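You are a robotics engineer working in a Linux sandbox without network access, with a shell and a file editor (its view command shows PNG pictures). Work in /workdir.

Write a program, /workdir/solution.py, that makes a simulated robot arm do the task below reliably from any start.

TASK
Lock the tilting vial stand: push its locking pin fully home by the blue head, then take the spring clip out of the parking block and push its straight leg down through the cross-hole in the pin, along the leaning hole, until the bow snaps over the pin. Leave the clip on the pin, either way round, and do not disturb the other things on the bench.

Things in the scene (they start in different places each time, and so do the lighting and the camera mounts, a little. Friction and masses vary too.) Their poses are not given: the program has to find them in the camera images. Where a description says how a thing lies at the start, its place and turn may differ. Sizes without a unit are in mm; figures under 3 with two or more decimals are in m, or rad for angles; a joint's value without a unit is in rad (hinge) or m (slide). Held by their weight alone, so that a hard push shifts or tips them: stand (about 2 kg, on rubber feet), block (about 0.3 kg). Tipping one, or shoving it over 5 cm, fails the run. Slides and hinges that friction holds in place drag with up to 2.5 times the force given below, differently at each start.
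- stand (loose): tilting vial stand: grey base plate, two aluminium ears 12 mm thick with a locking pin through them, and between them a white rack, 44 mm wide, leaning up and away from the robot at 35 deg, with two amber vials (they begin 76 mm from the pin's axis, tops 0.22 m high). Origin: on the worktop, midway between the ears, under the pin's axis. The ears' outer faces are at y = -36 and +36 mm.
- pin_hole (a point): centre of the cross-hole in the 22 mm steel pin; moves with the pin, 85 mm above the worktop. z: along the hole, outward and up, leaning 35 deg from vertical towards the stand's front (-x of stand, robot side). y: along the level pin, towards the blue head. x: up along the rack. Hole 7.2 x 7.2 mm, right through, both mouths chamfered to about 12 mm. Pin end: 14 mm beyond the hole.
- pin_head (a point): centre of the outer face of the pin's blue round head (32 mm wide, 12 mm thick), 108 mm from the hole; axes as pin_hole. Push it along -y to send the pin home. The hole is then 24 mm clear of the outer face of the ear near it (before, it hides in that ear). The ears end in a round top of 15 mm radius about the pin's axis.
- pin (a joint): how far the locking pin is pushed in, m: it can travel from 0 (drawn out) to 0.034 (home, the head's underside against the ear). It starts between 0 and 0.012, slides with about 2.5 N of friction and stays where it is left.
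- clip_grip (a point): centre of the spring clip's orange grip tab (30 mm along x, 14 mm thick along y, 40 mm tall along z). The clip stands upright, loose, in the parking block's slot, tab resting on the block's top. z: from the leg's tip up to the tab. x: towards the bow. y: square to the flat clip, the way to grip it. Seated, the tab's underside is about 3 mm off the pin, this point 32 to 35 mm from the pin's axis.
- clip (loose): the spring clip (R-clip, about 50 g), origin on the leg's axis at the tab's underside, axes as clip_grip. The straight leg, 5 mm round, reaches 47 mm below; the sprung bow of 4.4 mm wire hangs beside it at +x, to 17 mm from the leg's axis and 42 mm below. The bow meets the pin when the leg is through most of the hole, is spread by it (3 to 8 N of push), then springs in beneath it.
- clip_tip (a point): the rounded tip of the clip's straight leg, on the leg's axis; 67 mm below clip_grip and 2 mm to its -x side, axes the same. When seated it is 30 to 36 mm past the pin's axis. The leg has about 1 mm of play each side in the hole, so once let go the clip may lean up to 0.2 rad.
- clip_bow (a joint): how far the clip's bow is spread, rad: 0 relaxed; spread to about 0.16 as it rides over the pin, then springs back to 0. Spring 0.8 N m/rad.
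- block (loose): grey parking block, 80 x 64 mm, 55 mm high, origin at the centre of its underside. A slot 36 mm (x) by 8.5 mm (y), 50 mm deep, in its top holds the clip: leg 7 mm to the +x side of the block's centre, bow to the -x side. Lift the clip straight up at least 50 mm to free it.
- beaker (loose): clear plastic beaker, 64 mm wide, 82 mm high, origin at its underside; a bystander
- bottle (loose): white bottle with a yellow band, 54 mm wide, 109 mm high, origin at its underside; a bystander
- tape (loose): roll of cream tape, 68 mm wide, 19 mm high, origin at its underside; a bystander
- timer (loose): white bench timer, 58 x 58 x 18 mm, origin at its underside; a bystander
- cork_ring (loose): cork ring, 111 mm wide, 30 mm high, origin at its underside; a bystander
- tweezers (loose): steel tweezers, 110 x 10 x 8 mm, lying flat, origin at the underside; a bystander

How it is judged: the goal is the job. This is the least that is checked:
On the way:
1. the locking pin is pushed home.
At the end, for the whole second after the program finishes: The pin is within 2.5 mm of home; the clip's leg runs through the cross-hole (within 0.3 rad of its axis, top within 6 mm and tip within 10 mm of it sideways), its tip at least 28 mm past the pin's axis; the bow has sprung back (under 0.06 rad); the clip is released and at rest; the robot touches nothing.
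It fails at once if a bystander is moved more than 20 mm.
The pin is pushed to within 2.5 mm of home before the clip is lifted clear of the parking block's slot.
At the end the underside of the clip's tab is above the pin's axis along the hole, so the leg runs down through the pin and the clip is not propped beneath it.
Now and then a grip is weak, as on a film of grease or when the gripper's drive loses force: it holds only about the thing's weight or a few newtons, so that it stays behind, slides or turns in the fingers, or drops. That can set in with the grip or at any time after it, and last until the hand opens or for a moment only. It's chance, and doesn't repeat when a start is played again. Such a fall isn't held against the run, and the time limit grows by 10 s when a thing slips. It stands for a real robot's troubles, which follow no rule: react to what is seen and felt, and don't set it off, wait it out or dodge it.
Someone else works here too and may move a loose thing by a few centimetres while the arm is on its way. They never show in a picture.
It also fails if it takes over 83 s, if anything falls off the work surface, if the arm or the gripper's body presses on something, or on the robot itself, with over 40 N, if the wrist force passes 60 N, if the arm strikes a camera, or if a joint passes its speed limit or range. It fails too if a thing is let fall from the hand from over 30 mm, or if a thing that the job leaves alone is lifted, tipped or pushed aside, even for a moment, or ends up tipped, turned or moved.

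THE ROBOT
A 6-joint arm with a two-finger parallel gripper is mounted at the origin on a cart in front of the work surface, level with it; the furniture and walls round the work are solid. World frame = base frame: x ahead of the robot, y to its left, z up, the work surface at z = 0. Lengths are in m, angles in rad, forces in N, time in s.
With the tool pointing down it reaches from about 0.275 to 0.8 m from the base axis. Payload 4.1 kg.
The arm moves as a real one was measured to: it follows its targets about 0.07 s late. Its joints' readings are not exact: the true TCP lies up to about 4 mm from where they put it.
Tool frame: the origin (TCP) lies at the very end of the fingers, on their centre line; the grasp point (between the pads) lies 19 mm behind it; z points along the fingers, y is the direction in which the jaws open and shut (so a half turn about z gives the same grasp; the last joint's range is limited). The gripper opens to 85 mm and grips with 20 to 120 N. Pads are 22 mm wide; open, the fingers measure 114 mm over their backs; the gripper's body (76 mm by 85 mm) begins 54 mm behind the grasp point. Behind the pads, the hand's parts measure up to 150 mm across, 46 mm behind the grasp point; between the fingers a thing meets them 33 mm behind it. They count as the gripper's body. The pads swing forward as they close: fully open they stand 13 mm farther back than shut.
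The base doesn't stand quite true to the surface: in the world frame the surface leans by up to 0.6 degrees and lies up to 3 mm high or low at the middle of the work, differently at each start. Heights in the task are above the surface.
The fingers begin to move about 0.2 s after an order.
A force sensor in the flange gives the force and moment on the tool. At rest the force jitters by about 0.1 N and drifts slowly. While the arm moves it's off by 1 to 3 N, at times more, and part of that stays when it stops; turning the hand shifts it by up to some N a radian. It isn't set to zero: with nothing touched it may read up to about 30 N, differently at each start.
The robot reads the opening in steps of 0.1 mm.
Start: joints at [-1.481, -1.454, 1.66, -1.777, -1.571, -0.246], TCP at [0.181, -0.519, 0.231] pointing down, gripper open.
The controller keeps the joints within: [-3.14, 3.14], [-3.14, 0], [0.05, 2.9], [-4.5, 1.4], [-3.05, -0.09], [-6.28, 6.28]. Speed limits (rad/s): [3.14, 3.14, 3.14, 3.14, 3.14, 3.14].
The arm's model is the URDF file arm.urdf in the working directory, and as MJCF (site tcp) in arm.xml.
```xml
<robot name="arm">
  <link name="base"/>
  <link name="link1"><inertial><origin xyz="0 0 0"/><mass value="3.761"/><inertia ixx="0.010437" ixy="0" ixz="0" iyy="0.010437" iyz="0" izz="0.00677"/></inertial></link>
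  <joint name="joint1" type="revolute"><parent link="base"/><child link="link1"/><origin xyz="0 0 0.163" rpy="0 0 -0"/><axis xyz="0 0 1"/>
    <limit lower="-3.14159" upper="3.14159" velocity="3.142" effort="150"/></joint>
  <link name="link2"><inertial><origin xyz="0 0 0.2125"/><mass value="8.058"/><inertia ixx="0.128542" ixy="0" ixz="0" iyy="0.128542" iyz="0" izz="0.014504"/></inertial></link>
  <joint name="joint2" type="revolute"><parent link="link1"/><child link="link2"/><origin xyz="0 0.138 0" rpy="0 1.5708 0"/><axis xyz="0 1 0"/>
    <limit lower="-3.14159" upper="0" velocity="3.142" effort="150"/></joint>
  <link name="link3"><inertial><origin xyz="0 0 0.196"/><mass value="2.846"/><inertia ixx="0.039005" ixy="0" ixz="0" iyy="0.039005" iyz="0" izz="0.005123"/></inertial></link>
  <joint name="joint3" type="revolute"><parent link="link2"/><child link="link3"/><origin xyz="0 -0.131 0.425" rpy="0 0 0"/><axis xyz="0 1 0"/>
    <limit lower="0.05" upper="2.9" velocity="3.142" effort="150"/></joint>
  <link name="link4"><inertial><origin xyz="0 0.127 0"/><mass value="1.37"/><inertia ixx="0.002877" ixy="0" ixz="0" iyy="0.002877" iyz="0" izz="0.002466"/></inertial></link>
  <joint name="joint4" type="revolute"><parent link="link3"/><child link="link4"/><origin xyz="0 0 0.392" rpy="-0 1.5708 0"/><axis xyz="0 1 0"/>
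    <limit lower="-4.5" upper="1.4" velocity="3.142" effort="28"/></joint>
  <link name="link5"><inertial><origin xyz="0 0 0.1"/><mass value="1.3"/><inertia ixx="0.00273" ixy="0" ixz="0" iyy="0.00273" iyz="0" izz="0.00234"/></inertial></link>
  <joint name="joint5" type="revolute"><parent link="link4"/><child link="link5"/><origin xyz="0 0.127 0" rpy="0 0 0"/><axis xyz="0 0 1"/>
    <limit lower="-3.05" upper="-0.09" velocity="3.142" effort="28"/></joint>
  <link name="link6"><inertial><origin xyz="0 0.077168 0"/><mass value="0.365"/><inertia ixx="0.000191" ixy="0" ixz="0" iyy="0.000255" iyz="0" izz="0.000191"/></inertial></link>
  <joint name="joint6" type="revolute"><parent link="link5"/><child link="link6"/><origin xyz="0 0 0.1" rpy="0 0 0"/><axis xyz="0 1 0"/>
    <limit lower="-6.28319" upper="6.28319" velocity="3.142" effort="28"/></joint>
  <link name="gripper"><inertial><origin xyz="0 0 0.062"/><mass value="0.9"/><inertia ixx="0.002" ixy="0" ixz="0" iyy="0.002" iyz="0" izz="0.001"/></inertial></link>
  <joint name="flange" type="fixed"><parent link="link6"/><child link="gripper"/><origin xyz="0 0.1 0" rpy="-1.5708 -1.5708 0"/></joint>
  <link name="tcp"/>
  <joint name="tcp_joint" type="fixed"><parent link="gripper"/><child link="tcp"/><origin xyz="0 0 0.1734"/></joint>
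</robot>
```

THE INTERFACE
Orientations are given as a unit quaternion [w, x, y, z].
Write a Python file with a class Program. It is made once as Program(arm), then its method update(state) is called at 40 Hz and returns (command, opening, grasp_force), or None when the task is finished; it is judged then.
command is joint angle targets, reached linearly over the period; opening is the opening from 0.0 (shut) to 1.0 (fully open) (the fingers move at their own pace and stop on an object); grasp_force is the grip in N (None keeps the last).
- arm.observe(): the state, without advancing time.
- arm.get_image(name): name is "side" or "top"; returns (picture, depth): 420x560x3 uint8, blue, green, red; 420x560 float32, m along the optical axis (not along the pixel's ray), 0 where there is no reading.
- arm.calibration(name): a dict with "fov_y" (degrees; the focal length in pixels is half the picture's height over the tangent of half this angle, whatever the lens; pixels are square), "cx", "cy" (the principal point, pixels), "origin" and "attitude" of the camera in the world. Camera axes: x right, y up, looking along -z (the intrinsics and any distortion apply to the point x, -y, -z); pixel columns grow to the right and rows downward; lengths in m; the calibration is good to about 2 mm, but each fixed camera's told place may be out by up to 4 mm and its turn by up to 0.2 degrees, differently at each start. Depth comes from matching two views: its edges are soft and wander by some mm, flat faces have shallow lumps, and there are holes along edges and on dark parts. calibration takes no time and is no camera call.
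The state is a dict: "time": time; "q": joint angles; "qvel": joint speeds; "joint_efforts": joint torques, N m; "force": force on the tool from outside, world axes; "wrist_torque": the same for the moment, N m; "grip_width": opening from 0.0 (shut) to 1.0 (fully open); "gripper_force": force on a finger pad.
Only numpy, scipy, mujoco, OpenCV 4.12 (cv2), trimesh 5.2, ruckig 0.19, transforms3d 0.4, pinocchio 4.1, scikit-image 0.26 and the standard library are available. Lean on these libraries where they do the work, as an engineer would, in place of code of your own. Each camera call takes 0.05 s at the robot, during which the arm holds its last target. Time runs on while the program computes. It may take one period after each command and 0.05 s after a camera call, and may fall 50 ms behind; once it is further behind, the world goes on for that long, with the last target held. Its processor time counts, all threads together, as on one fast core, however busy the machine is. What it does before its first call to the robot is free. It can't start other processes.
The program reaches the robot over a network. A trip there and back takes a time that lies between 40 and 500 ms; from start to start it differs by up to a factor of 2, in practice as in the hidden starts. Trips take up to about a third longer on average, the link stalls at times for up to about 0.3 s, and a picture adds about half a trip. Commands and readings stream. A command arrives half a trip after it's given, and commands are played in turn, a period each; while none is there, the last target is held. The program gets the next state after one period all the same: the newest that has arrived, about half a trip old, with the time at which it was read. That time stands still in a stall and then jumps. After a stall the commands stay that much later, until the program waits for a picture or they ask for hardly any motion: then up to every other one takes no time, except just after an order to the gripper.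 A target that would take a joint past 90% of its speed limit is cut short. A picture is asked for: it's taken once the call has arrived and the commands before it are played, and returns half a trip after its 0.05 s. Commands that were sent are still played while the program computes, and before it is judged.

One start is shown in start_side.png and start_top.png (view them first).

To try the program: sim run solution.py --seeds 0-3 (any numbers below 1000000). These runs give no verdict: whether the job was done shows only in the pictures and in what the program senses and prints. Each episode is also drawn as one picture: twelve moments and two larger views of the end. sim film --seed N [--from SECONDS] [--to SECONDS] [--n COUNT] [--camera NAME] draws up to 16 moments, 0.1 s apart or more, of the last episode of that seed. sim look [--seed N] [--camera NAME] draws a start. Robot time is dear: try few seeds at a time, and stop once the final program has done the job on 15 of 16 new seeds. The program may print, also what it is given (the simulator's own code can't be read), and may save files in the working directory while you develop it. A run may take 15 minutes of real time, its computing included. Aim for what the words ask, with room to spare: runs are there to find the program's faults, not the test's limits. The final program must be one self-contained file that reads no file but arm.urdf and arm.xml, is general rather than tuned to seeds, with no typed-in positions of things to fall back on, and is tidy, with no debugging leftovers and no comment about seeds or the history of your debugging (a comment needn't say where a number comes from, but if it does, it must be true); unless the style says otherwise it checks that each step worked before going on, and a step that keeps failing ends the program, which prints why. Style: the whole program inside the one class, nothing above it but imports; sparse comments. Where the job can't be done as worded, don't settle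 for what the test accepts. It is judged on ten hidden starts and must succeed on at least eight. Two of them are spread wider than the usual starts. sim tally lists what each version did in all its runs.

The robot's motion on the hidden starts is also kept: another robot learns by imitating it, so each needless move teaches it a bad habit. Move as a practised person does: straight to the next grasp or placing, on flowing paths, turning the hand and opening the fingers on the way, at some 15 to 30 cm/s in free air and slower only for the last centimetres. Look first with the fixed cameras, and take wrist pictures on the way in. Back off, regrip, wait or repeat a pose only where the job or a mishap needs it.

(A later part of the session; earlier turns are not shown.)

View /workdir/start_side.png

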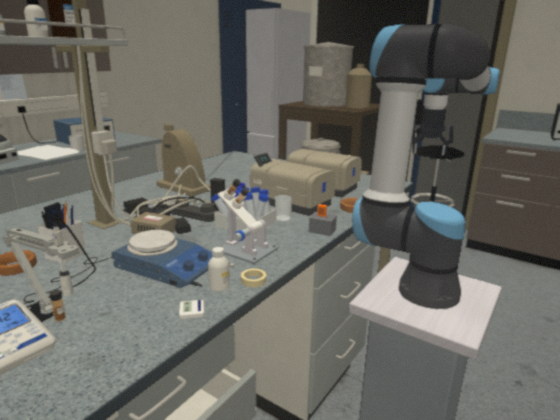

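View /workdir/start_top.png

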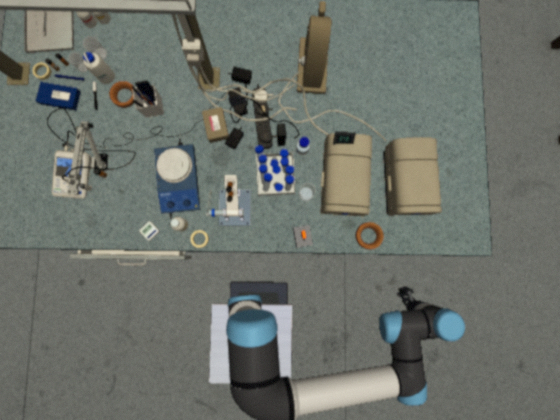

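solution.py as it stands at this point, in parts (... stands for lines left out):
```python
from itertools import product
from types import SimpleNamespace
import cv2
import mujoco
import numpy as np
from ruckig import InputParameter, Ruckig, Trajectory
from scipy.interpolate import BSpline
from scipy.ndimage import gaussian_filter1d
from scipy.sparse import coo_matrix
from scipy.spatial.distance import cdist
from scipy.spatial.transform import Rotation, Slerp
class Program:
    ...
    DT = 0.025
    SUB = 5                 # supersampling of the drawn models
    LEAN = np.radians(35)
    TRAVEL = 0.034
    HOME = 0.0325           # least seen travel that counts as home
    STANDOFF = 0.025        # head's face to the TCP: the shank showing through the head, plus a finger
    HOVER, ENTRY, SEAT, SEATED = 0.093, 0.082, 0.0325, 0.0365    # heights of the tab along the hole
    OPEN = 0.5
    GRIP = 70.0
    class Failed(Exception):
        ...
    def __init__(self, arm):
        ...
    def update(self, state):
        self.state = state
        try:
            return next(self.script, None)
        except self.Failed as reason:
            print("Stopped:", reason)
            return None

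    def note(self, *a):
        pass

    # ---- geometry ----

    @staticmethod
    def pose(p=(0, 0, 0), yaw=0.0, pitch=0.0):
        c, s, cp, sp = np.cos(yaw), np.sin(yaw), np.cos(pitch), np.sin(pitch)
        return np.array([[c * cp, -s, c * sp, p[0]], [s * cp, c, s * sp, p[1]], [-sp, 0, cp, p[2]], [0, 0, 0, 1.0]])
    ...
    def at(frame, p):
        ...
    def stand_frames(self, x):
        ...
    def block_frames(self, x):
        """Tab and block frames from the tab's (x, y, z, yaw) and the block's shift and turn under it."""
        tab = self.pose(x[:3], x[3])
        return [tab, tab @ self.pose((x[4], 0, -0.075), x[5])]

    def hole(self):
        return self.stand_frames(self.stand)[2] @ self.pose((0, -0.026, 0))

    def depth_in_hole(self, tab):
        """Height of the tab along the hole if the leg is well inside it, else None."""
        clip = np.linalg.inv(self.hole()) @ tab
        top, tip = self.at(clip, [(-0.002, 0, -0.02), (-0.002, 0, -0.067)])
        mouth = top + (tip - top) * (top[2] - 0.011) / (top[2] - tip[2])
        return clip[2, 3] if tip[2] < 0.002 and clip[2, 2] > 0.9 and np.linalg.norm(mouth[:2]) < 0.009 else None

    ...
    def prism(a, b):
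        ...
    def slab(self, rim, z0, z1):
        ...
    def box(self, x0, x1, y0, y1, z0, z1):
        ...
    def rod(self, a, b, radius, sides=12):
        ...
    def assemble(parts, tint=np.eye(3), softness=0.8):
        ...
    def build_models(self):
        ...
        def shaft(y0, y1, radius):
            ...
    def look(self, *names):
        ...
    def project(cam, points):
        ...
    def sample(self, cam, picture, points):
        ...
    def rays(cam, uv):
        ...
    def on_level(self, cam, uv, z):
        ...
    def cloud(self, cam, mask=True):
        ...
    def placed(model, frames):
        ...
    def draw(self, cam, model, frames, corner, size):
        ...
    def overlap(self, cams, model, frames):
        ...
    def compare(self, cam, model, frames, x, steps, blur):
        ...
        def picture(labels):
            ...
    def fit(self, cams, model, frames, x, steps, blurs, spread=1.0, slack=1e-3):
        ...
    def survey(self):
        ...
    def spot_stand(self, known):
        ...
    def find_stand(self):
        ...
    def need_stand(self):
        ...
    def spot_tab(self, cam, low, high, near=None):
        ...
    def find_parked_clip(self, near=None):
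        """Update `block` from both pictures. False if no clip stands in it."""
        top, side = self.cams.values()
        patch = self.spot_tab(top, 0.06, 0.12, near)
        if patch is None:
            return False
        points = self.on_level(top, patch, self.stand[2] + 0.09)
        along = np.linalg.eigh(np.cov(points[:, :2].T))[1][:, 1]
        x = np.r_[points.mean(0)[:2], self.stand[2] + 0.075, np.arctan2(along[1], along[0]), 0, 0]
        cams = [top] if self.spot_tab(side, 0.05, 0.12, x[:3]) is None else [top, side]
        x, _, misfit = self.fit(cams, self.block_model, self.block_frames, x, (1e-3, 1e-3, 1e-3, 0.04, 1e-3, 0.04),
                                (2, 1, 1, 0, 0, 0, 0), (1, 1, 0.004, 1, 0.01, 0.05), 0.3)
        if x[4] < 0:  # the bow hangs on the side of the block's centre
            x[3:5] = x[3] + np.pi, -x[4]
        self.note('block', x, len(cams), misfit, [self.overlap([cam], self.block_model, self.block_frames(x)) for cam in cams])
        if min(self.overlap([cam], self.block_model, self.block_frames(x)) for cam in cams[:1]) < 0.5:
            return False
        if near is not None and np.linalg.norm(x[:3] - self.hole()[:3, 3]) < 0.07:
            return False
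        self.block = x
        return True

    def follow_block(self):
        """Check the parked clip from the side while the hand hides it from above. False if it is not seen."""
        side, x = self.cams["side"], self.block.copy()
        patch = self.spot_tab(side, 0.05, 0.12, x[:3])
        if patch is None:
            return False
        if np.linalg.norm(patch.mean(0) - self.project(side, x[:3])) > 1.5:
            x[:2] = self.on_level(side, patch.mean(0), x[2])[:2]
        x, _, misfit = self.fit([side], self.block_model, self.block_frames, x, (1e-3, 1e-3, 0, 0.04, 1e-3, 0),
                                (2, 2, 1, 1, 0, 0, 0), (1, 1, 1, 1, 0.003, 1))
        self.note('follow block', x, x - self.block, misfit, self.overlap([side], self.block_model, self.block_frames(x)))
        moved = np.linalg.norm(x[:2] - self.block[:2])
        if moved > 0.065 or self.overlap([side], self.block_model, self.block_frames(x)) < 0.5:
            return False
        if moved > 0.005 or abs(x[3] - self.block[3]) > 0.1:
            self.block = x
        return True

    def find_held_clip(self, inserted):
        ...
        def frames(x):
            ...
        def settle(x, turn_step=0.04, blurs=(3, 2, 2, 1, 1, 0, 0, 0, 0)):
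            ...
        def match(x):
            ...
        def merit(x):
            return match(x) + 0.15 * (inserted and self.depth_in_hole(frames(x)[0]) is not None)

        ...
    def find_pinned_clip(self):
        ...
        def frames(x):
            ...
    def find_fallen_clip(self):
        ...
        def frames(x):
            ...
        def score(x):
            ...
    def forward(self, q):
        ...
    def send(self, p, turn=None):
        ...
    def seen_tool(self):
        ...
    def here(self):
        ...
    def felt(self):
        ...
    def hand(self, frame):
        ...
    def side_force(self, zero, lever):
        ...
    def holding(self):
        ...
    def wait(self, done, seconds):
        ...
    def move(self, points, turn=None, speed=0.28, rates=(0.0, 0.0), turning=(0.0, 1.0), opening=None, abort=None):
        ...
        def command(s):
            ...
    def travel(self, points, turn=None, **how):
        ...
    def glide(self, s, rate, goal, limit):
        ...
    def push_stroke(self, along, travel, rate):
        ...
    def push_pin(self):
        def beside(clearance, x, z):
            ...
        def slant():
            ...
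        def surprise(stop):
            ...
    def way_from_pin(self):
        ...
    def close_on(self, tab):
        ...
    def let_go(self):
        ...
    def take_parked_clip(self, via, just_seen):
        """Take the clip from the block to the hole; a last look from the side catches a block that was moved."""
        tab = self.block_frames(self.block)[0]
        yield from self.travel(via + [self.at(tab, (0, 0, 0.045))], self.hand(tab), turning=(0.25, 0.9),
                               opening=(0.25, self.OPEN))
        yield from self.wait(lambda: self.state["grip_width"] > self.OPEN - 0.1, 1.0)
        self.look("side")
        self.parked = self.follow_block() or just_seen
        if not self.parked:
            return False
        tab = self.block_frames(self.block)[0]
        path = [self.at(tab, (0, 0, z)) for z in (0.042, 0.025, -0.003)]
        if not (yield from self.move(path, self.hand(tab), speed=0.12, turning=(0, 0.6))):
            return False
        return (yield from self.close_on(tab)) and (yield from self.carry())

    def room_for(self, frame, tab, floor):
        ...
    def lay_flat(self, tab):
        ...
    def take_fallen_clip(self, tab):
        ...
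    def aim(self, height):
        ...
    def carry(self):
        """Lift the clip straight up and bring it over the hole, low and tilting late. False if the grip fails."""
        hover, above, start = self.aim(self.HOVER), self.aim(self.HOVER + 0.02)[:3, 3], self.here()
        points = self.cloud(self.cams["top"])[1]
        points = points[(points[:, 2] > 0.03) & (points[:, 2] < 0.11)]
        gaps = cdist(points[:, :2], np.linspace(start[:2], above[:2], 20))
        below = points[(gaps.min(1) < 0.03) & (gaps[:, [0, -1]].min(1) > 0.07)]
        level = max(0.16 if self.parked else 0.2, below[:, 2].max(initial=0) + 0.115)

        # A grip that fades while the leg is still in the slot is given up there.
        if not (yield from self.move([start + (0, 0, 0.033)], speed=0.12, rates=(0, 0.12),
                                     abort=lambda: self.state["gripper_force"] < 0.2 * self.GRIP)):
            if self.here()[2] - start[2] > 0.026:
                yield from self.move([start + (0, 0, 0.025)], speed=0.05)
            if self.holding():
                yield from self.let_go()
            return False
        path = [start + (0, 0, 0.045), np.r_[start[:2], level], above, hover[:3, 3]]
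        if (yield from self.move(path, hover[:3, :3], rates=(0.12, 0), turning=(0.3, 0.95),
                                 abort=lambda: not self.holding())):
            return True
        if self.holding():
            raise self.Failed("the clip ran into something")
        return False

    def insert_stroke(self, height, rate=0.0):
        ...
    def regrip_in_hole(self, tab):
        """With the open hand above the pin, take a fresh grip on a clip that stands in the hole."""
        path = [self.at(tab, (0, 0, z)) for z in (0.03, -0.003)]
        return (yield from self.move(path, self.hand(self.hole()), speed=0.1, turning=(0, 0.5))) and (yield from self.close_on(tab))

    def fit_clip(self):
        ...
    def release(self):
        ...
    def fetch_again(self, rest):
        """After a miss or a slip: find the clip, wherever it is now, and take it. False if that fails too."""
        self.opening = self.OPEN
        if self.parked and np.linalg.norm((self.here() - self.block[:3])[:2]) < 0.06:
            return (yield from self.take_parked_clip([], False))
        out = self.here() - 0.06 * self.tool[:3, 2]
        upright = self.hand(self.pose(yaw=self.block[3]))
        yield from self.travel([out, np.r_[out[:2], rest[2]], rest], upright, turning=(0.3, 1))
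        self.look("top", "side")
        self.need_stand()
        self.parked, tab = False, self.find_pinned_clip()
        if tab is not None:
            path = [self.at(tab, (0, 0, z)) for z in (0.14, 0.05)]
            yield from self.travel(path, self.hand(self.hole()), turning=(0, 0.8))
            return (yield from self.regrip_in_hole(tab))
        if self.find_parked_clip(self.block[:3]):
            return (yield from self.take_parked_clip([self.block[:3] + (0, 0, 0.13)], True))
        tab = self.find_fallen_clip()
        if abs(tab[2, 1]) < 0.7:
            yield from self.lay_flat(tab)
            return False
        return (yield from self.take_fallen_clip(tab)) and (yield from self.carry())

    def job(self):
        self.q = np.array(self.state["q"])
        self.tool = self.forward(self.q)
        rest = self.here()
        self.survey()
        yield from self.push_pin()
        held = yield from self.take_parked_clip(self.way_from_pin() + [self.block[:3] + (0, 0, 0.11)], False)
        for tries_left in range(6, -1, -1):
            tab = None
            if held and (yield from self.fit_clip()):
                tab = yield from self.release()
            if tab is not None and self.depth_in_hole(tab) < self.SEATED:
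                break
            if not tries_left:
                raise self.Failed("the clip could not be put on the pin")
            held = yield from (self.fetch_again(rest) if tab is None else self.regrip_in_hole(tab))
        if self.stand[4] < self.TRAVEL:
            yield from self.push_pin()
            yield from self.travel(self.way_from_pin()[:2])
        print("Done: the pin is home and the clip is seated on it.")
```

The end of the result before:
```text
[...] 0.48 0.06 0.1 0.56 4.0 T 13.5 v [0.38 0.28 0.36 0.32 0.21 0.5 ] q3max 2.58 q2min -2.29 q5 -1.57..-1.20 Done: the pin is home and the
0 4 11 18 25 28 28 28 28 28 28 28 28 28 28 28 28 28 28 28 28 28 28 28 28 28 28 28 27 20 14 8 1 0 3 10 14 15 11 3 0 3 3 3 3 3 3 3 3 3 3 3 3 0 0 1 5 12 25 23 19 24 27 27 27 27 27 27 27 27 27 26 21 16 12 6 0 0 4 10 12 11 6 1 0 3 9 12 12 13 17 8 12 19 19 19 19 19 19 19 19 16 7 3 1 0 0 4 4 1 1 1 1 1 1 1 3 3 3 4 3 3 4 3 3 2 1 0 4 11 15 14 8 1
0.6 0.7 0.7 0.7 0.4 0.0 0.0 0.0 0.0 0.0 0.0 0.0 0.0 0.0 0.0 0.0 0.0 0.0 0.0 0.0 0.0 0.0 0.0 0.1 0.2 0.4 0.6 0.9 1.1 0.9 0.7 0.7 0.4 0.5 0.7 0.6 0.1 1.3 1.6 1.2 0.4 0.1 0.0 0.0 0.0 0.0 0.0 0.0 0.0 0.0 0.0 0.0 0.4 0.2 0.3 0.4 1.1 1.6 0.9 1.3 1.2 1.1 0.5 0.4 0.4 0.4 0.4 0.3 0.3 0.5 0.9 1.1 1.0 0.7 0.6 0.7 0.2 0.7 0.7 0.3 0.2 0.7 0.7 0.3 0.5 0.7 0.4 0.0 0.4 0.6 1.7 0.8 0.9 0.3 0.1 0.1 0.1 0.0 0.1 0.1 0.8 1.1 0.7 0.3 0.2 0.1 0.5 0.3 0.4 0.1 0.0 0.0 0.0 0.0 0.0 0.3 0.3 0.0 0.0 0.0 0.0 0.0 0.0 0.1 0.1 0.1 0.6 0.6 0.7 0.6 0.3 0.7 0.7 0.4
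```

```bash
cd /workdir; python - <<'E'
import re
s=open('solution.py').read()
def rep(a,b):
    global s
    assert s.count(a)==1,(s.count(a),a); s=s.replace(a,b)
rep("self.move([start + (0, 0, 0.033)]","self.move([start + (0, 0, 0.026)]")
rep('''            if self.here()[2] - start[2] > 0.026:
                yield from self.move([start + (0, 0, 0.025)], speed=0.05)
''','')
rep("(0.042, 0.025, -0.003)","(0.042, 0.025, -0.001)"); rep("for z in (0.03, -0.003)","for z in (0.03, -0.001)")
rep('''        self.opening = self.OPEN
        if self.parked and''','''        print("The clip is not in the hand; fetching it again.")
        self.opening = self.OPEN
        if self.parked and''')
rep('''        path = [self.at(tab, (0, 0, z)) for z in (0.03, -0.001)]
        return (yield from self.move(path, self.hand(self.hole()), speed=0.1, turning=(0, 0.5))) and (yield from self.close_on(tab))
''','''        print("The clip is in the hole but not seated; gripping it again.")
        path = [self.at(tab, (0, 0, z)) for z in (0.03, -0.001)]
        arrived = yield from self.move(path, self.hand(self.hole()), speed=0.1, turning=(0, 0.5))
        return arrived and (yield from self.close_on(tab))
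''')
rep('''        print("Done: the pin is home and the clip is seated on it.")''','''        lean = np.arccos(min(tab[:3, 2] @ self.hole()[:3, 2], 1))
        print(f"Done: pin home, clip seated (tab {self.depth_in_hole(tab) * 1000:.0f} mm from the pin's axis, "
              f"leaning {lean:.2f} rad).")''')
rep('''            if tab is not None and self.depth_in_hole(tab) < self.SEATED:
                break''','''            if tab is not None and (height := self.depth_in_hole(tab)) < self.SEATED:
                break''')
rep('''        if self.stand[4] < self.TRAVEL:
            yield from self.push_pin()
            yield from self.travel(self.way_from_pin()[:2])
        lean = np.arccos(min(tab[:3, 2] @ self.hole()[:3, 2], 1))
        print(f"Done: pin home, clip seated (tab {self.depth_in_hole(tab) * 1000:.0f} mm from the pin's axis, "
              f"leaning {lean:.2f} rad).")''','''        if self.stand[4] < self.TRAVEL:
            print("The pin has crept out; pushing it home again.")
            yield from self.push_pin()
            yield from self.travel(self.way_from_pin()[:2])
        lean = np.arccos(min(tab[:3, 2] @ self.hole()[:3, 2], 1))
        print(f"Done: pin home, clip seated (tab {height * 1000:.0f} mm from the pin's axis, lean {lean:.2f} rad).")''')
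s=s.replace("depth_in_hole","height_in_hole")
rep("if min(self.overlap([cam], self.block_model, self.block_frames(x)) for cam in cams[:1]) < 0.5:","if self.overlap([top], self.block_model, self.block_frames(x)) < 0.5:")
open('noted.py','w').write(s)
s=s.replace("    def note(self, *a):\n        pass\n\n","")
s=re.sub(r"\n *self\.note\(.*","",s)
s=s.replace("x, _, misfit = self.fit(cams, self.block_model","x, _, _ = self.fit(cams, self.block_model").replace("x, _, misfit = self.fit([side]","x, _, _ = self.fit([side]")
open('solution.py','w').write(s)
E
awk 'length>120{print FILENAME": "FNR}' solution.py; wc -l solution.py; sed -n '1,50p;150,172p;295,900p' solution.py
```

```text
926 solution.py
from itertools import product
from types import SimpleNamespace

import cv2
import mujoco
import numpy as np
from ruckig import InputParameter, Ruckig, Trajectory
from scipy.interpolate import BSpline
from scipy.ndimage import gaussian_filter1d
from scipy.sparse import coo_matrix
from scipy.spatial.distance import cdist
from scipy.spatial.transform import Rotation, Slerp


class Program:
    """Push the stand's pin home, then lock it with the spring clip.

    Poses come from fitting drawn models to the pictures and are kept as the cameras see them;
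    `offset` carries them over to where the joint readings put them. Steps are generators of commands.
    """

    DT = 0.025
    SUB = 5                 # supersampling of the drawn models
    LEAN = np.radians(35)
    TRAVEL = 0.034
    HOME = 0.0325           # least seen travel that counts as home
    STANDOFF = 0.025        # head's face to the TCP: the shank showing through the head, plus a finger
    HOVER, ENTRY, SEAT, SEATED = 0.093, 0.082, 0.0325, 0.0365    # heights of the tab along the hole
    OPEN = 0.5
    GRIP = 70.0

    class Failed(Exception):
        pass

    def __init__(self, arm):
        cv2.setNumThreads(1)
        self.arm = arm
        self.mj = mujoco.MjModel.from_xml_path("arm.xml")
        self.data = mujoco.MjData(self.mj)
        self.build_models()
        self.cams = {}
        self.stand = self.block = self.grasp = None
        self.vivid = 0.0
        self.way_round = 0.0
        self.parked = True
        self.offset = np.zeros(3)
        self.opening = 1.0
        self.script = self.job()

    def update(self, state):

        half = np.array([(14.5, -5), (14.5, 5), (13, 6.5), (-13, 6.5)])
        tab = (0, "tab", 2, self.slab(np.vstack([half, -half]), -19.5, 19.5))
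        self.block_model = self.assemble([tab, (1, "block", 0, box(-40, 40, -32, 32, 0, 55)),
                                          (1, "slot", 1, box(-18, 18, -4.2, 4.2, 54.9, 55))])

        # Off the block the tab is told by its hue, with little weight on brightness.
        tint = np.array([[0.05, 0.05, 0.05], [0, -0.5, 0.5], [-0.35, 0.35, 0]]).T
        self.tab_model = self.assemble([tab], tint, 0.9)
        # A centre far out along the jaws' axis draws just the nearer finger over the tab.
        finger = [box(-10.5, 10.5, 0, 7, -38, 0), box(-8, 8, 7, 9, -38, -3), box(-12, 12, 9, 18, -55, -32)]
        hand = [(f, "hand", 2, (faces, normals, (0, 0.3, 0))) for f in (2, 3) for faces, normals, _ in finger]
        hand += [(1, "hand", 0, box(-18, 18, -35, 35, -70, -50)), (1, "body", 2, box(-18, 18, -30, 30, -125, -95)),
                 (1, "body", 2, rod((0, 0, -125), (0, 0, -320), 38))]
        self.held_model = self.assemble([tab] + hand, tint, 0.9)

    # ---- model fitting ----

    def look(self, *names):
        for name in names:
            image, depth = self.arm.get_image(name)
            image = image.astype(np.float32)
            if name not in self.cams:
        x, steps = np.array(x, float), np.array(steps, float)
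        free = steps > 0
        n = free.sum()
        prior = np.r_[np.broadcast_to(spread, len(x))[free] / steps[free], [slack] * 2 * len(cams)] ** -2.0
        total = np.zeros(len(prior))
        for blur in blurs:
            hessian, pull, misfit = np.diag(prior), -prior * total, 0.0
            for i, cam in enumerate(cams):
                rows = np.r_[:n, n + 2 * i, n + 2 * i + 1]
                shifted = SimpleNamespace(**{**vars(cam), "centre": cam.centre + total[rows[-2:]]})
                a, b, c = self.compare(shifted, model, frames, x, steps, blur)
                hessian[np.ix_(rows, rows)] += a
                pull[rows] += b
                misfit += c / len(cams)
            step = np.linalg.solve(hessian, pull)
            step /= max(1, np.abs(step).max() / 5)
            total += step
            x[free] += step[:n] * steps[free]
            if not blur and np.abs(step).max() < 0.25:
                break
        return x, total[n:].reshape(-1, 2), misfit

    # ---- finding things ----

    def survey(self):
        """Find both things, and line the two cameras up with each other on the stand."""
        self.look("top", "side")
        self.need_stand()
        cams = list(self.cams.values())
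        self.stand, shifts, _ = self.fit(cams, self.stand_model, self.stand_frames, self.stand,
                                         (1e-3, 1e-3, 1e-3, 0.015, 0), (2, 2, 1, 0, 0, 0), (1, 1, 0.003, 1, 1), 1.0)
        for cam, shift in zip(cams, shifts):
            cam.centre = cam.centre + shift
        if not self.find_parked_clip():
            raise self.Failed("the clip is not in the parking block")
        blue, _, red = self.sample(cams[0], cams[0].image, self.block[:3] + (0, 0, 0.02))
        self.vivid = 0.65 * (red - blue)

    def spot_stand(self, known):
        """Rough stand pose: the blue pixel and the turn that best explain the top camera's depth."""
        cam = self.cams["top"]
        uv, points = self.cloud(cam, cam.image[..., 0] > 1.5 * cam.image[..., 2] + 25)
        heads = self.on_level(cam, uv[abs(points[:, 2] - 0.09) < 0.03], 0.095)
        heads[:, 2], travel = (0, 0.006) if known is None else known[[2, 4]]
        if known is not None:
            heads = heads[np.linalg.norm(heads - known[:3], axis=1) < 0.17]
        rack = self.stand_frames(np.zeros(5))[1]
        marks = np.vstack([
            self.at(rack, list(product((0.03, 0.045, 0.15), (-0.012, 0.012), (0.004,)))),
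            self.at(rack, list(product((0.092, 0.13), (0,), (0.05, 0.065)))),
            [(0, y, 0.097) for y in (-0.028, -0.014, 0, 0.014, 0.028, 0.04)],
            [(-0.033, y, 0.01) for y in (-0.05, -0.025, 0, 0.025, 0.05)],
            list(product((0.04, 0.07), (-0.05, 0.06), (0.01,)))])
        head = np.array([0, 0.076 - travel, 0])
        best, found = 0.022, None
        for yaw in np.radians(np.arange(-60, 61, 3)):
            turn = self.pose(yaw=yaw)
            points = heads[:, None] + self.at(turn, marks - head)
            depth = self.sample(cam, cam.depth, points)
            error = np.where(depth > 0, abs(depth - (points - cam.origin) @ cam.axes[:, 2]), 0.02)
            cost = np.minimum(error, 0.04).mean(1)
            if cost.min(initial=1) < best:
                best, found = cost.min(), np.r_[heads[cost.argmin()] - self.at(turn, head), yaw, travel]
        return found

    def find_stand(self):
        """Update the stand's pose and the pin's travel from the last top picture. False if it is hidden."""
        top, known = self.cams["top"], self.stand
        starts = [] if known is None else [known]
        rough = self.spot_stand(known)
        if rough is not None and (known is None or np.linalg.norm((rough - known)[:4] * (1, 1, 0, 0.1)) > 0.014):
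            starts.append(rough)
        fits, travels = [], np.arange(0, 0.035, 0.002)
        for x in starts:
            x = self.fit([top], self.stand_model, self.stand_frames, x, (1e-3, 1e-3, 0, 0.015, 0), (2, 1))[0]
            heads = self.at(self.stand_frames(x)[1], [(0, 0.076 - t, 0.005) for t in travels])
            blueness = self.sample(top, top.image, heads) @ (1, 0, -1)
            if blueness.max() > 60:
                x[4] = travels[blueness.argmax()]
                fits.append(self.fit([top], self.stand_model, self.stand_frames, x,
                                     (1e-3, 1e-3, 0, 0.015, 1e-3), (1, 0, 0, 0, 0)))
        x, _, misfit = min(fits, key=lambda f: f[2], default=(None, None, 1.0))
        if misfit > 0.55:
            return False
        x[4] = self.TRAVEL if x[4] > self.HOME else max(x[4], 0)
        self.stand = x
        return True

    def need_stand(self):
        if not self.find_stand():
            raise self.Failed("the stand cannot be made out in the top picture")

    def spot_tab(self, cam, low, high, near=None):
        """Pixels of the most vivid orange patch of the tab's size between two heights, or None."""
        uv, points = self.cloud(cam, cam.orange)
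        keep = (points[:, 2] > low) & (points[:, 2] < high)
        if near is not None:
            keep &= np.linalg.norm(points - near, axis=1) < 0.09
        marked = np.zeros(cam.orange.shape, np.uint8)
        marked[uv[keep, 1], uv[keep, 0]] = 1
        count, patches, stats, _ = cv2.connectedComponentsWithStats(cv2.dilate(marked, np.ones((5, 5))) & cam.orange)
        best, found = self.vivid if cam is self.cams["top"] else 0, None
        for i in range(1, count):
            if stats[i, cv2.CC_STAT_AREA] >= 15 and stats[i, 2:4].max() < 22:
                vivid = np.percentile(cam.image[patches == i] @ (-1, 0, 1), 85)
                if vivid > best:
                    best, found = vivid, np.argwhere(patches == i)[:, ::-1]
        return found

    def find_parked_clip(self, near=None):
        """Update `block` from both pictures. False if no clip stands in it."""
        top, side = self.cams.values()
        patch = self.spot_tab(top, 0.06, 0.12, near)
        if patch is None:
            return False
        points = self.on_level(top, patch, self.stand[2] + 0.09)
        along = np.linalg.eigh(np.cov(points[:, :2].T))[1][:, 1]
        x = np.r_[points.mean(0)[:2], self.stand[2] + 0.075, np.arctan2(along[1], along[0]), 0, 0]
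        cams = [top] if self.spot_tab(side, 0.05, 0.12, x[:3]) is None else [top, side]
        x, _, _ = self.fit(cams, self.block_model, self.block_frames, x, (1e-3, 1e-3, 1e-3, 0.04, 1e-3, 0.04),
                                (2, 1, 1, 0, 0, 0, 0), (1, 1, 0.004, 1, 0.01, 0.05), 0.3)
        if x[4] < 0:  # the bow hangs on the side of the block's centre
            x[3:5] = x[3] + np.pi, -x[4]
        if self.overlap([top], self.block_model, self.block_frames(x)) < 0.5:
            return False
        if near is not None and np.linalg.norm(x[:3] - self.hole()[:3, 3]) < 0.07:
            return False
        self.block = x
        return True

    def follow_block(self):
        """Check the parked clip from the side while the hand hides it from above. False if it is not seen."""
        side, x = self.cams["side"], self.block.copy()
        patch = self.spot_tab(side, 0.05, 0.12, x[:3])
        if patch is None:
            return False
        if np.linalg.norm(patch.mean(0) - self.project(side, x[:3])) > 1.5:
            x[:2] = self.on_level(side, patch.mean(0), x[2])[:2]
        x, _, _ = self.fit([side], self.block_model, self.block_frames, x, (1e-3, 1e-3, 0, 0.04, 1e-3, 0),
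                                (2, 2, 1, 1, 0, 0, 0), (1, 1, 1, 1, 0.003, 1))
        moved = np.linalg.norm(x[:2] - self.block[:2])
        if moved > 0.065 or self.overlap([side], self.block_model, self.block_frames(x)) < 0.5:
            return False
        if moved > 0.005 or abs(x[3] - self.block[3]) > 0.1:
            self.block = x
        return True

    def find_held_clip(self, inserted):
        """Update `grasp`, the tab's pose in the hand. Returns how far it has slid and turned."""
        cams, tool = list(self.cams.values()), self.seen_tool()
        jaw, pads = self.pose((0, self.state["grip_width"] * 0.0425, 0)), np.array([0, 0, -0.01])
        gripped = self.pose(-pads) @ self.grasp

        def frames(x):
            hand = tool @ self.pose(x[:3])
            tab = hand @ self.pose(pads + (x[3], 0, x[4]), 0, x[5]) @ gripped
            return [tab, hand, hand @ jaw, hand @ self.pose(yaw=np.pi) @ jaw]

        def settle(x, turn_step=0.04, blurs=(3, 2, 2, 1, 1, 0, 0, 0, 0)):
            return self.fit(cams, self.held_model, frames, x, (1e-3,) * 5 + (turn_step,), blurs,
                            (0.004, 0.0015, 0.004, 0.01, 0.01, 0.3))[0]

        def match(x):
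            return self.overlap(cams, self.held_model, frames(x))

        def merit(x):
            return match(x) + 0.15 * (inserted and self.height_in_hole(frames(x)[0]) is not None)

        x = settle(np.zeros(6))
        if match(x) < 0.48 or abs(x[5]) > 0.1 or abs(x[4]) > 0.012:
            slips = product((-0.006, 0, 0.006), np.arange(-0.03, 0.017, 0.005), np.arange(-0.9, 0.91, 0.15))
            start = max((np.r_[x[:3] / 2, slip] for slip in slips), key=merit)
            x = max(x, settle(start, blurs=(1, 1, 0, 0, 0, 0)), key=merit)
        if abs(x[5]) < 0.09:
            x = settle(np.r_[x[:5], 0], 0, (0, 0, 0))
        if match(x) < 0.35:
            raise self.Failed("the clip cannot be made out in the hand")
        before, self.grasp = self.grasp, np.linalg.inv(tool) @ frames(x)[0]
        return np.linalg.norm((self.grasp - before)[:3, 3]), abs(x[5])

    def find_pinned_clip(self):
        """The tab's pose if the clip stands in the cross-hole, else None."""
        cams, hole = list(self.cams.values()), self.hole()
        if self.spot_tab(cams[0], 0.07, 0.2, hole[:3, 3]) is None:
            return None

        def frames(x):
            return [hole @ self.pose(x[:3], 0, x[3]) @ self.pose(yaw=self.way_round)]

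        starts = [(h * lean, 0, h, lean) for h in np.arange(0.033, 0.08, 0.005) for lean in (-0.2, -0.1, 0, 0.1)]
        x = max(starts, key=lambda x: self.overlap(cams, self.tab_model, frames(x)))
        x = self.fit(cams, self.tab_model, frames, x, (1e-3, 1e-3, 1e-3, 0.04), (2, 1, 0, 0, 0, 0))[0]
        inside = self.height_in_hole(frames(x)[0]) is not None
        return frames(x)[0] if inside and self.overlap(cams, self.tab_model, frames(x)) > 0.4 else None

    def find_fallen_clip(self):
        """The tab's pose with the clip lying on a face or an edge; the wire shows as a change from earlier pictures."""
        top, side = self.cams.values()
        patch = self.spot_tab(top, -0.02, 0.1)
        if patch is None:
            raise self.Failed("the clip is nowhere to be seen")
        mask = np.zeros_like(top.orange)
        mask[patch[:, 1], patch[:, 0]] = True
        height = max(np.median(self.cloud(top, mask)[1][:, 2]) - 0.007, self.stand[2] + 0.007)
        centre = self.on_level(top, patch.mean(0), height)
        beside = self.spot_tab(side, -0.03, 0.12, centre)
        cams = [top] if beside is None else [top, side]
        if beside is not None:
            points = self.on_level(top, patch.mean(0), np.arange(-0.005, 0.09, 0.001)[:, None])
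            centre = points[np.linalg.norm(self.project(side, points) - beside.mean(0), axis=1).argmin()]
        changes = [np.min([abs(cam.image - image).mean(2) for image in cam.earlier], 0) for cam in cams]
        changes = [cv2.GaussianBlur(change, (0, 0), 0.6).clip(0, 25) for change in changes]
        wire = list(product((-0.002, 0.012), (0,), np.arange(-0.06, -0.028, 0.003)))

        def frames(x):
            return [self.pose(x[:3], x[3], np.pi / 2) @ self.pose(yaw=x[4])]

        def score(x):
            shown = [self.sample(cam, change, self.at(frames(x)[0], wire)).mean() for cam, change in zip(cams, changes)]
            return self.overlap(cams, self.tab_model, frames(x)) + np.mean(shown) / 50

        found = []
        for roll in np.arange(4) * np.pi / 2:
< truncated lines 298-414 >
..."Push until the pin is felt to stop. Returns where the TCP is with the pin home, or None.

        The stand slides at little more than the pin's drag, so the stroke is also ended by distance,
        and it slopes down a little for the finger's friction to hold the stand on its feet."""
        start, zero = self.tool[:3, 3].copy(), self.state["wrist_torque"]
        s, touch, drag = 0.0, None, []
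        for _ in range(240):
            reached, force = (self.felt() - start) @ along, -self.side_force(zero, 0.26) @ along
            if touch is None:
                goal = min(0.032, reached + min(0.012, travel + 0.003))
                if force > 1.2 and reached > 0:
                    touch = reached - 0.0005
                elif reached > 0.031:
                    return None
            else:
                home = touch + travel
                goal = np.clip(reached + 0.0012, home + 0.0005, home + 0.003)
                if reached < home - 0.002:
                    goal = min(goal, reached + 0.012)
                    drag.append(force)
                elif force > np.median(drag or [6.5]) + 0.8:
                    return start + home * along
                if reached > home + 0.002 or force > 20:
                    return None
            s, rate = self.glide(s, rate, goal, 0.035)
            yield self.send(start + s * (along - (0, 0, 0.13)))
        return None

    def push_pin(self):
        def beside(clearance, x, z):
            return self.at(self.stand_frames(self.stand)[0], (x, 0.082 + self.STANDOFF + clearance - self.stand[4], z))

        def slant():
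            return self.hand(self.pose(yaw=self.stand[3], pitch=-np.radians(28)))

        def surprise(stop):
            axis = self.hole()[:3, 1]
            return axis * ((stop - self.offset - beside(0, 0, 0)) @ axis)

        front = self.at(self.stand_frames(self.stand)[0], (-0.1, -0.04, 0.21))
        yield from self.travel([front, beside(0.02, -0.05, 0.19), beside(0.02, -0.02, 0.135)], slant(),
                               turning=(0, 0.8), opening=(0.1, 0.0))
        stop = None
        for _ in range(4):
            self.look("top")
            self.need_stand()
            if self.stand[4] == self.TRAVEL:
                if stop is not None:
                    self.offset = self.offset + surprise(stop)
                return
            path = [beside(0.021, -0.012, 0.12), beside(0.021, 0.002, 0.084), beside(0.014, 0.002, 0.084)]
            if np.linalg.norm((path[0] - self.here())[:2]) > 0.02:
                path.insert(0, beside(0.021, -0.02, 0.14))
            along, stop = -self.hole()[:3, 1], None
            if (yield from self.move(path, slant(), speed=0.15, rates=(0, 0.03), turning=(0, 0.7))):
                stop = yield from self.push_stroke(along, self.TRAVEL - self.stand[4], 0.03)
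            if stop is not None:
                self.stand[4] = self.TRAVEL
                if np.linalg.norm(surprise(stop)) < 0.011:
                    self.offset = self.offset + surprise(stop)
                    return
            back = self.here() - 0.012 * along
            yield from self.travel([back, back + (-0.02, 0, 0.055)], speed=0.15)
        raise self.Failed("the pin will not go home")

    def way_from_pin(self):
        """Control points that lead off the pin's head and across in front of the vials."""
        base = self.stand_frames(self.stand)[0]
        back = self.here() + 0.012 * base[:3, 1]
        return [back + (0, 0, 0.008), back - 0.04 * base[:3, 0] + (0, 0, 0.09), self.at(base, (-0.05, -0.07, 0.18))]

    # ---- the clip ----

    def close_on(self, tab):
        self.opening = 0.0
        width = 0.014 if abs(tab[:3, 1] @ self.tool[:3, 1]) > 0.7 else 0.03
        closed = yield from self.wait(lambda: self.state["grip_width"] * 0.085 < width + 0.0015, 1.5)
        yield from self.wait(lambda: self.state["gripper_force"] > 0.5 * self.GRIP, 0.15)
        self.grasp = np.linalg.inv(self.seen_tool()) @ tab
        return closed and self.state["grip_width"] * 0.085 > width - 0.004

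    def let_go(self):
        width = self.state["grip_width"]
        self.opening = max(self.OPEN, width + 0.25)
        if not (yield from self.wait(lambda: self.state["grip_width"] > width + 0.1, 2.0)):
            raise self.Failed("the hand will not open")

    def take_parked_clip(self, via, just_seen):
        """Take the clip from the block to the hole; a last look from the side catches a block that was moved."""
        tab = self.block_frames(self.block)[0]
        yield from self.travel(via + [self.at(tab, (0, 0, 0.045))], self.hand(tab), turning=(0.25, 0.9),
                               opening=(0.25, self.OPEN))
        yield from self.wait(lambda: self.state["grip_width"] > self.OPEN - 0.1, 1.0)
        self.look("side")
        self.parked = self.follow_block() or just_seen
        if not self.parked:
            return False
        tab = self.block_frames(self.block)[0]
        path = [self.at(tab, (0, 0, z)) for z in (0.042, 0.025, -0.001)]
        if not (yield from self.move(path, self.hand(tab), speed=0.12, turning=(0, 0.6))):
            return False
        return (yield from self.close_on(tab)) and (yield from self.carry())

    def room_for(self, frame, tab, floor):
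        """Whether the hand can come down to a frame beside the fallen clip, going by the top camera's depth."""
        points = self.cloud(self.cams["top"])[1]
        points = points[(points[:, 2] > floor + 0.022) & (np.linalg.norm(points - tab[:3, 3], axis=1) > 0.04)]
        x, y, z = self.at(np.linalg.inv(frame), np.vstack([points - (0, 0, lift) for lift in (0, 0.04, 0.08)])).T
        fingers = (z > 0) & (z < 0.1) & (abs(x) < 0.022) & (abs(y) < np.minimum(0.04 + 0.55 * z, 0.08))
        return (fingers | (z > 0.068) & (z < 0.33) & (np.hypot(x, y) < 0.052)).sum() < 10

    def lay_flat(self, tab):
        """Roll a clip that has come to rest on its edge past its balance, and let it settle on a face."""
        centre, up = tab[:3, 3] + (0, 0, 0.002), np.array([0, 0, 1.0])
        upright = self.pose(centre, np.arctan2(tab[1, 2], tab[0, 2]))
        turns = (Rotation.from_rotvec(angle * tab[:3, 2]).as_matrix() for angle in (0.7, -0.7))
        for turn in turns:
            rolled = self.pose(centre + 0.008 * up)
            rolled[:3, :3] = turn @ upright[:3, :3]
            if all(self.room_for(frame, tab, tab[2, 3] - 0.015) for frame in (upright, rolled)):
                yield from self.travel([centre + z * up for z in (0.22, 0.08, 0)], self.hand(upright), turning=(0, 0.7))
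                if (yield from self.close_on(tab)):
                    yield from self.move([rolled[:3, 3]], self.hand(rolled))
                    yield from self.let_go()
                return
        raise self.Failed("there is no room for the hand round the fallen clip")

    def take_fallen_clip(self, tab):
        """Grip the flat-lying tab by its edges, the hand leaning back from the leg as far as there is room."""
        floor, heading, up = tab[2, 3] - 0.007, np.arctan2(tab[1, 2], tab[0, 2]), np.array([0, 0, 1.0])
        frames = (self.pose(np.r_[self.at(tab, (0, 0, -0.003))[:2], floor + 0.011 * np.sin(lean)], heading, lean)
                  for lean in np.radians((45, 35, 25, 15)))
        frame = next((frame for frame in frames if self.room_for(frame, tab, floor)), None)
        if frame is None:
            raise self.Failed("there is no room for the hand round the fallen clip")
        path = [frame[:3, 3] + z * up for z in (0.24, 0.1, 0.007)]
        yield from self.travel(path, self.hand(frame), turning=(0, 0.7), opening=(0, 0.6))
        yield from self.wait(lambda: np.linalg.norm(self.felt() - self.tool[:3, 3]) < 0.0003, 0.6)

        # Feel for the bench, then rise by as much as the pads swing forward in closing.
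        start, zero = self.tool[:3, 3].copy(), self.state["force"]
        for s in np.arange(0, 0.02, 0.006 * self.DT):
            yield self.send(start - min(s, start[2] - self.felt()[2] + 0.0013) * up)
            if self.state["force"][2] - zero[2] > 5:
                break
        self.offset[2] = self.felt()[2] + 0.0025 - frame[2, 3]
        for p in np.linspace(self.felt(), self.felt() + 0.0035 * up, 6):
            yield self.send(p)
        return (yield from self.close_on(tab))

    def aim(self, height):
        """Tool pose that holds the leg on the hole's axis, the tab at a height along it, the hand clear of the rack."""
        hole = self.hole()
        clear = 1.6 * hole[:3, 0] + 3 * hole[:3, 1]
        poses = {yaw: hole @ self.pose(yaw=yaw) @ self.pose((0.002, 0, height)) @ np.linalg.inv(self.grasp)
                 for yaw in (0, np.pi)}
        self.way_round = max(poses, key=lambda k: poses[k][:3, 1] @ self.tool[:3, 1] + poses[k][:3, 2] @ clear)
        return poses[self.way_round]

    def carry(self):
        """Lift the clip straight up and bring it over the hole, low and tilting late. False if the grip fails."""
        hover, above, start = self.aim(self.HOVER), self.aim(self.HOVER + 0.02)[:3, 3], self.here()
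        points = self.cloud(self.cams["top"])[1]
        points = points[(points[:, 2] > 0.03) & (points[:, 2] < 0.11)]
        gaps = cdist(points[:, :2], np.linspace(start[:2], above[:2], 20))
        below = points[(gaps.min(1) < 0.03) & (gaps[:, [0, -1]].min(1) > 0.07)]
        level = max(0.16 if self.parked else 0.2, below[:, 2].max(initial=0) + 0.115)

        # A grip that fades while the leg is still in the slot is given up there.
        if not (yield from self.move([start + (0, 0, 0.026)], speed=0.12, rates=(0, 0.12),
                                     abort=lambda: self.state["gripper_force"] < 0.2 * self.GRIP)):
            if self.holding():
                yield from self.let_go()
            return False
        path = [start + (0, 0, 0.045), np.r_[start[:2], level], above, hover[:3, 3]]
        if (yield from self.move(path, hover[:3, :3], rates=(0.12, 0), turning=(0.3, 0.95),
                                 abort=lambda: not self.holding())):
            return True
        if self.holding():
            raise self.Failed("the clip ran into something")
        return False

    def insert_stroke(self, height, rate=0.0):
        """Slide the clip down the hole from a height to its seat, giving way sideways. False if it is blocked."""
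        down = -(self.tool @ self.grasp)[:3, 2]
        start, torque, force = self.tool[:3, 3].copy(), self.state["wrist_torque"], self.state["force"]
        s, aside, resistance, stroke = 0.0, np.zeros(3), 0.0, height - self.SEAT
        for _ in range(320):
            moved = self.felt() - start
            reached = moved @ down
            resistance += 0.5 * ((force - self.state["force"]) @ down - resistance)
            if reached > stroke - 0.001 or resistance > (10 if reached > stroke - 0.003 else 18) or not self.holding():
                break
            push = self.side_force(torque, 0.31)
            if np.linalg.norm(push) > 1.0:
                target = moved + push * 5e-5
                aside += 0.25 * (target - (target @ down) * down - aside)
            limit = 0.04 if height - reached < 0.072 and resistance < 6 else 0.016
            s, rate = self.glide(s, rate, min(stroke, reached + 0.3 * limit), limit)
            yield self.send(start + aside + s * down)
        if resistance > 10:
            yield from self.move([self.felt() - self.offset + 0.0005 * -down], speed=0.05)
        return reached > stroke - 0.005

    def regrip_in_hole(self, tab):
        """With the open hand above the pin, take a fresh grip on a clip that stands in the hole."""
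        print("The clip is in the hole but not seated; gripping it again.")
        path = [self.at(tab, (0, 0, z)) for z in (0.03, -0.001)]
        arrived = yield from self.move(path, self.hand(self.hole()), speed=0.1, turning=(0, 0.5))
        return arrived and (yield from self.close_on(tab))

    def fit_clip(self):
        """Work the held clip into the hole until it is seated or needs a fresh grip. False if it is lost."""
        inserted = False
        for _ in range(8):
            self.look("top", "side")
            if not self.holding():
                return False
            self.find_stand()
            slid, turned = self.find_held_clip(inserted)
            tab, hole = self.seen_tool() @ self.grasp, self.hole()
            height = self.height_in_hole(tab)
            short = self.HOVER - (tab[:3, 3] - hole[:3, 3]) @ hole[:3, 2]
            if height is not None:
                if height < self.SEATED or inserted and slid > 0.004:
                    return True
                inserted = yield from self.insert_stroke(height)
            elif short > 0.011 or turned > 0.2:
                hover, inserted = self.aim(self.HOVER), False
                yield from self.move([self.here() + (max(short, 0) + 0.01) * hole[:3, 2], hover[:3, 3]], hover[:3, :3],
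                                     speed=0.1, turning=(0.5, 1))
            else:
                entry = self.aim(self.ENTRY)
                yield from self.move([self.aim(self.ENTRY + 0.005)[:3, 3], entry[:3, 3]], entry[:3, :3],
                                     speed=0.08, rates=(0, 0.016), turning=(0, 0.8))
                inserted = yield from self.insert_stroke(self.ENTRY, 0.016)
        raise self.Failed("the clip will not go down the hole")

    def release(self):
        """Let go, draw back and look. Returns the tab's pose if the clip stands in the hole."""
        yield from self.let_go()
        depth = -self.grasp[2, 3]
        yield from self.travel([self.here() - (0.055 + max(depth, 0)) * self.tool[:3, 2]], speed=0.2)
        self.look("top", "side")
        self.find_stand()
        return self.find_pinned_clip()

    def fetch_again(self, rest):
        """After a miss or a slip: find the clip, wherever it is now, and take it. False if that fails too."""
        print("The clip is not in the hand; fetching it again.")
        self.opening = self.OPEN
        if self.parked and np.linalg.norm((self.here() - self.block[:3])[:2]) < 0.06:
            return (yield from self.take_parked_clip([], False))
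        out = self.here() - 0.06 * self.tool[:3, 2]
        upright = self.hand(self.pose(yaw=self.block[3]))
        yield from self.travel([out, np.r_[out[:2], rest[2]], rest], upright, turning=(0.3, 1))
        self.look("top", "side")
        self.need_stand()
        self.parked, tab = False, self.find_pinned_clip()
        if tab is not None:
            path = [self.at(tab, (0, 0, z)) for z in (0.14, 0.05)]
            yield from self.travel(path, self.hand(self.hole()), turning=(0, 0.8))
            return (yield from self.regrip_in_hole(tab))
        if self.find_parked_clip(self.block[:3]):
            return (yield from self.take_parked_clip([self.block[:3] + (0, 0, 0.13)], True))
        tab = self.find_fallen_clip()
        if abs(tab[2, 1]) < 0.7:
```

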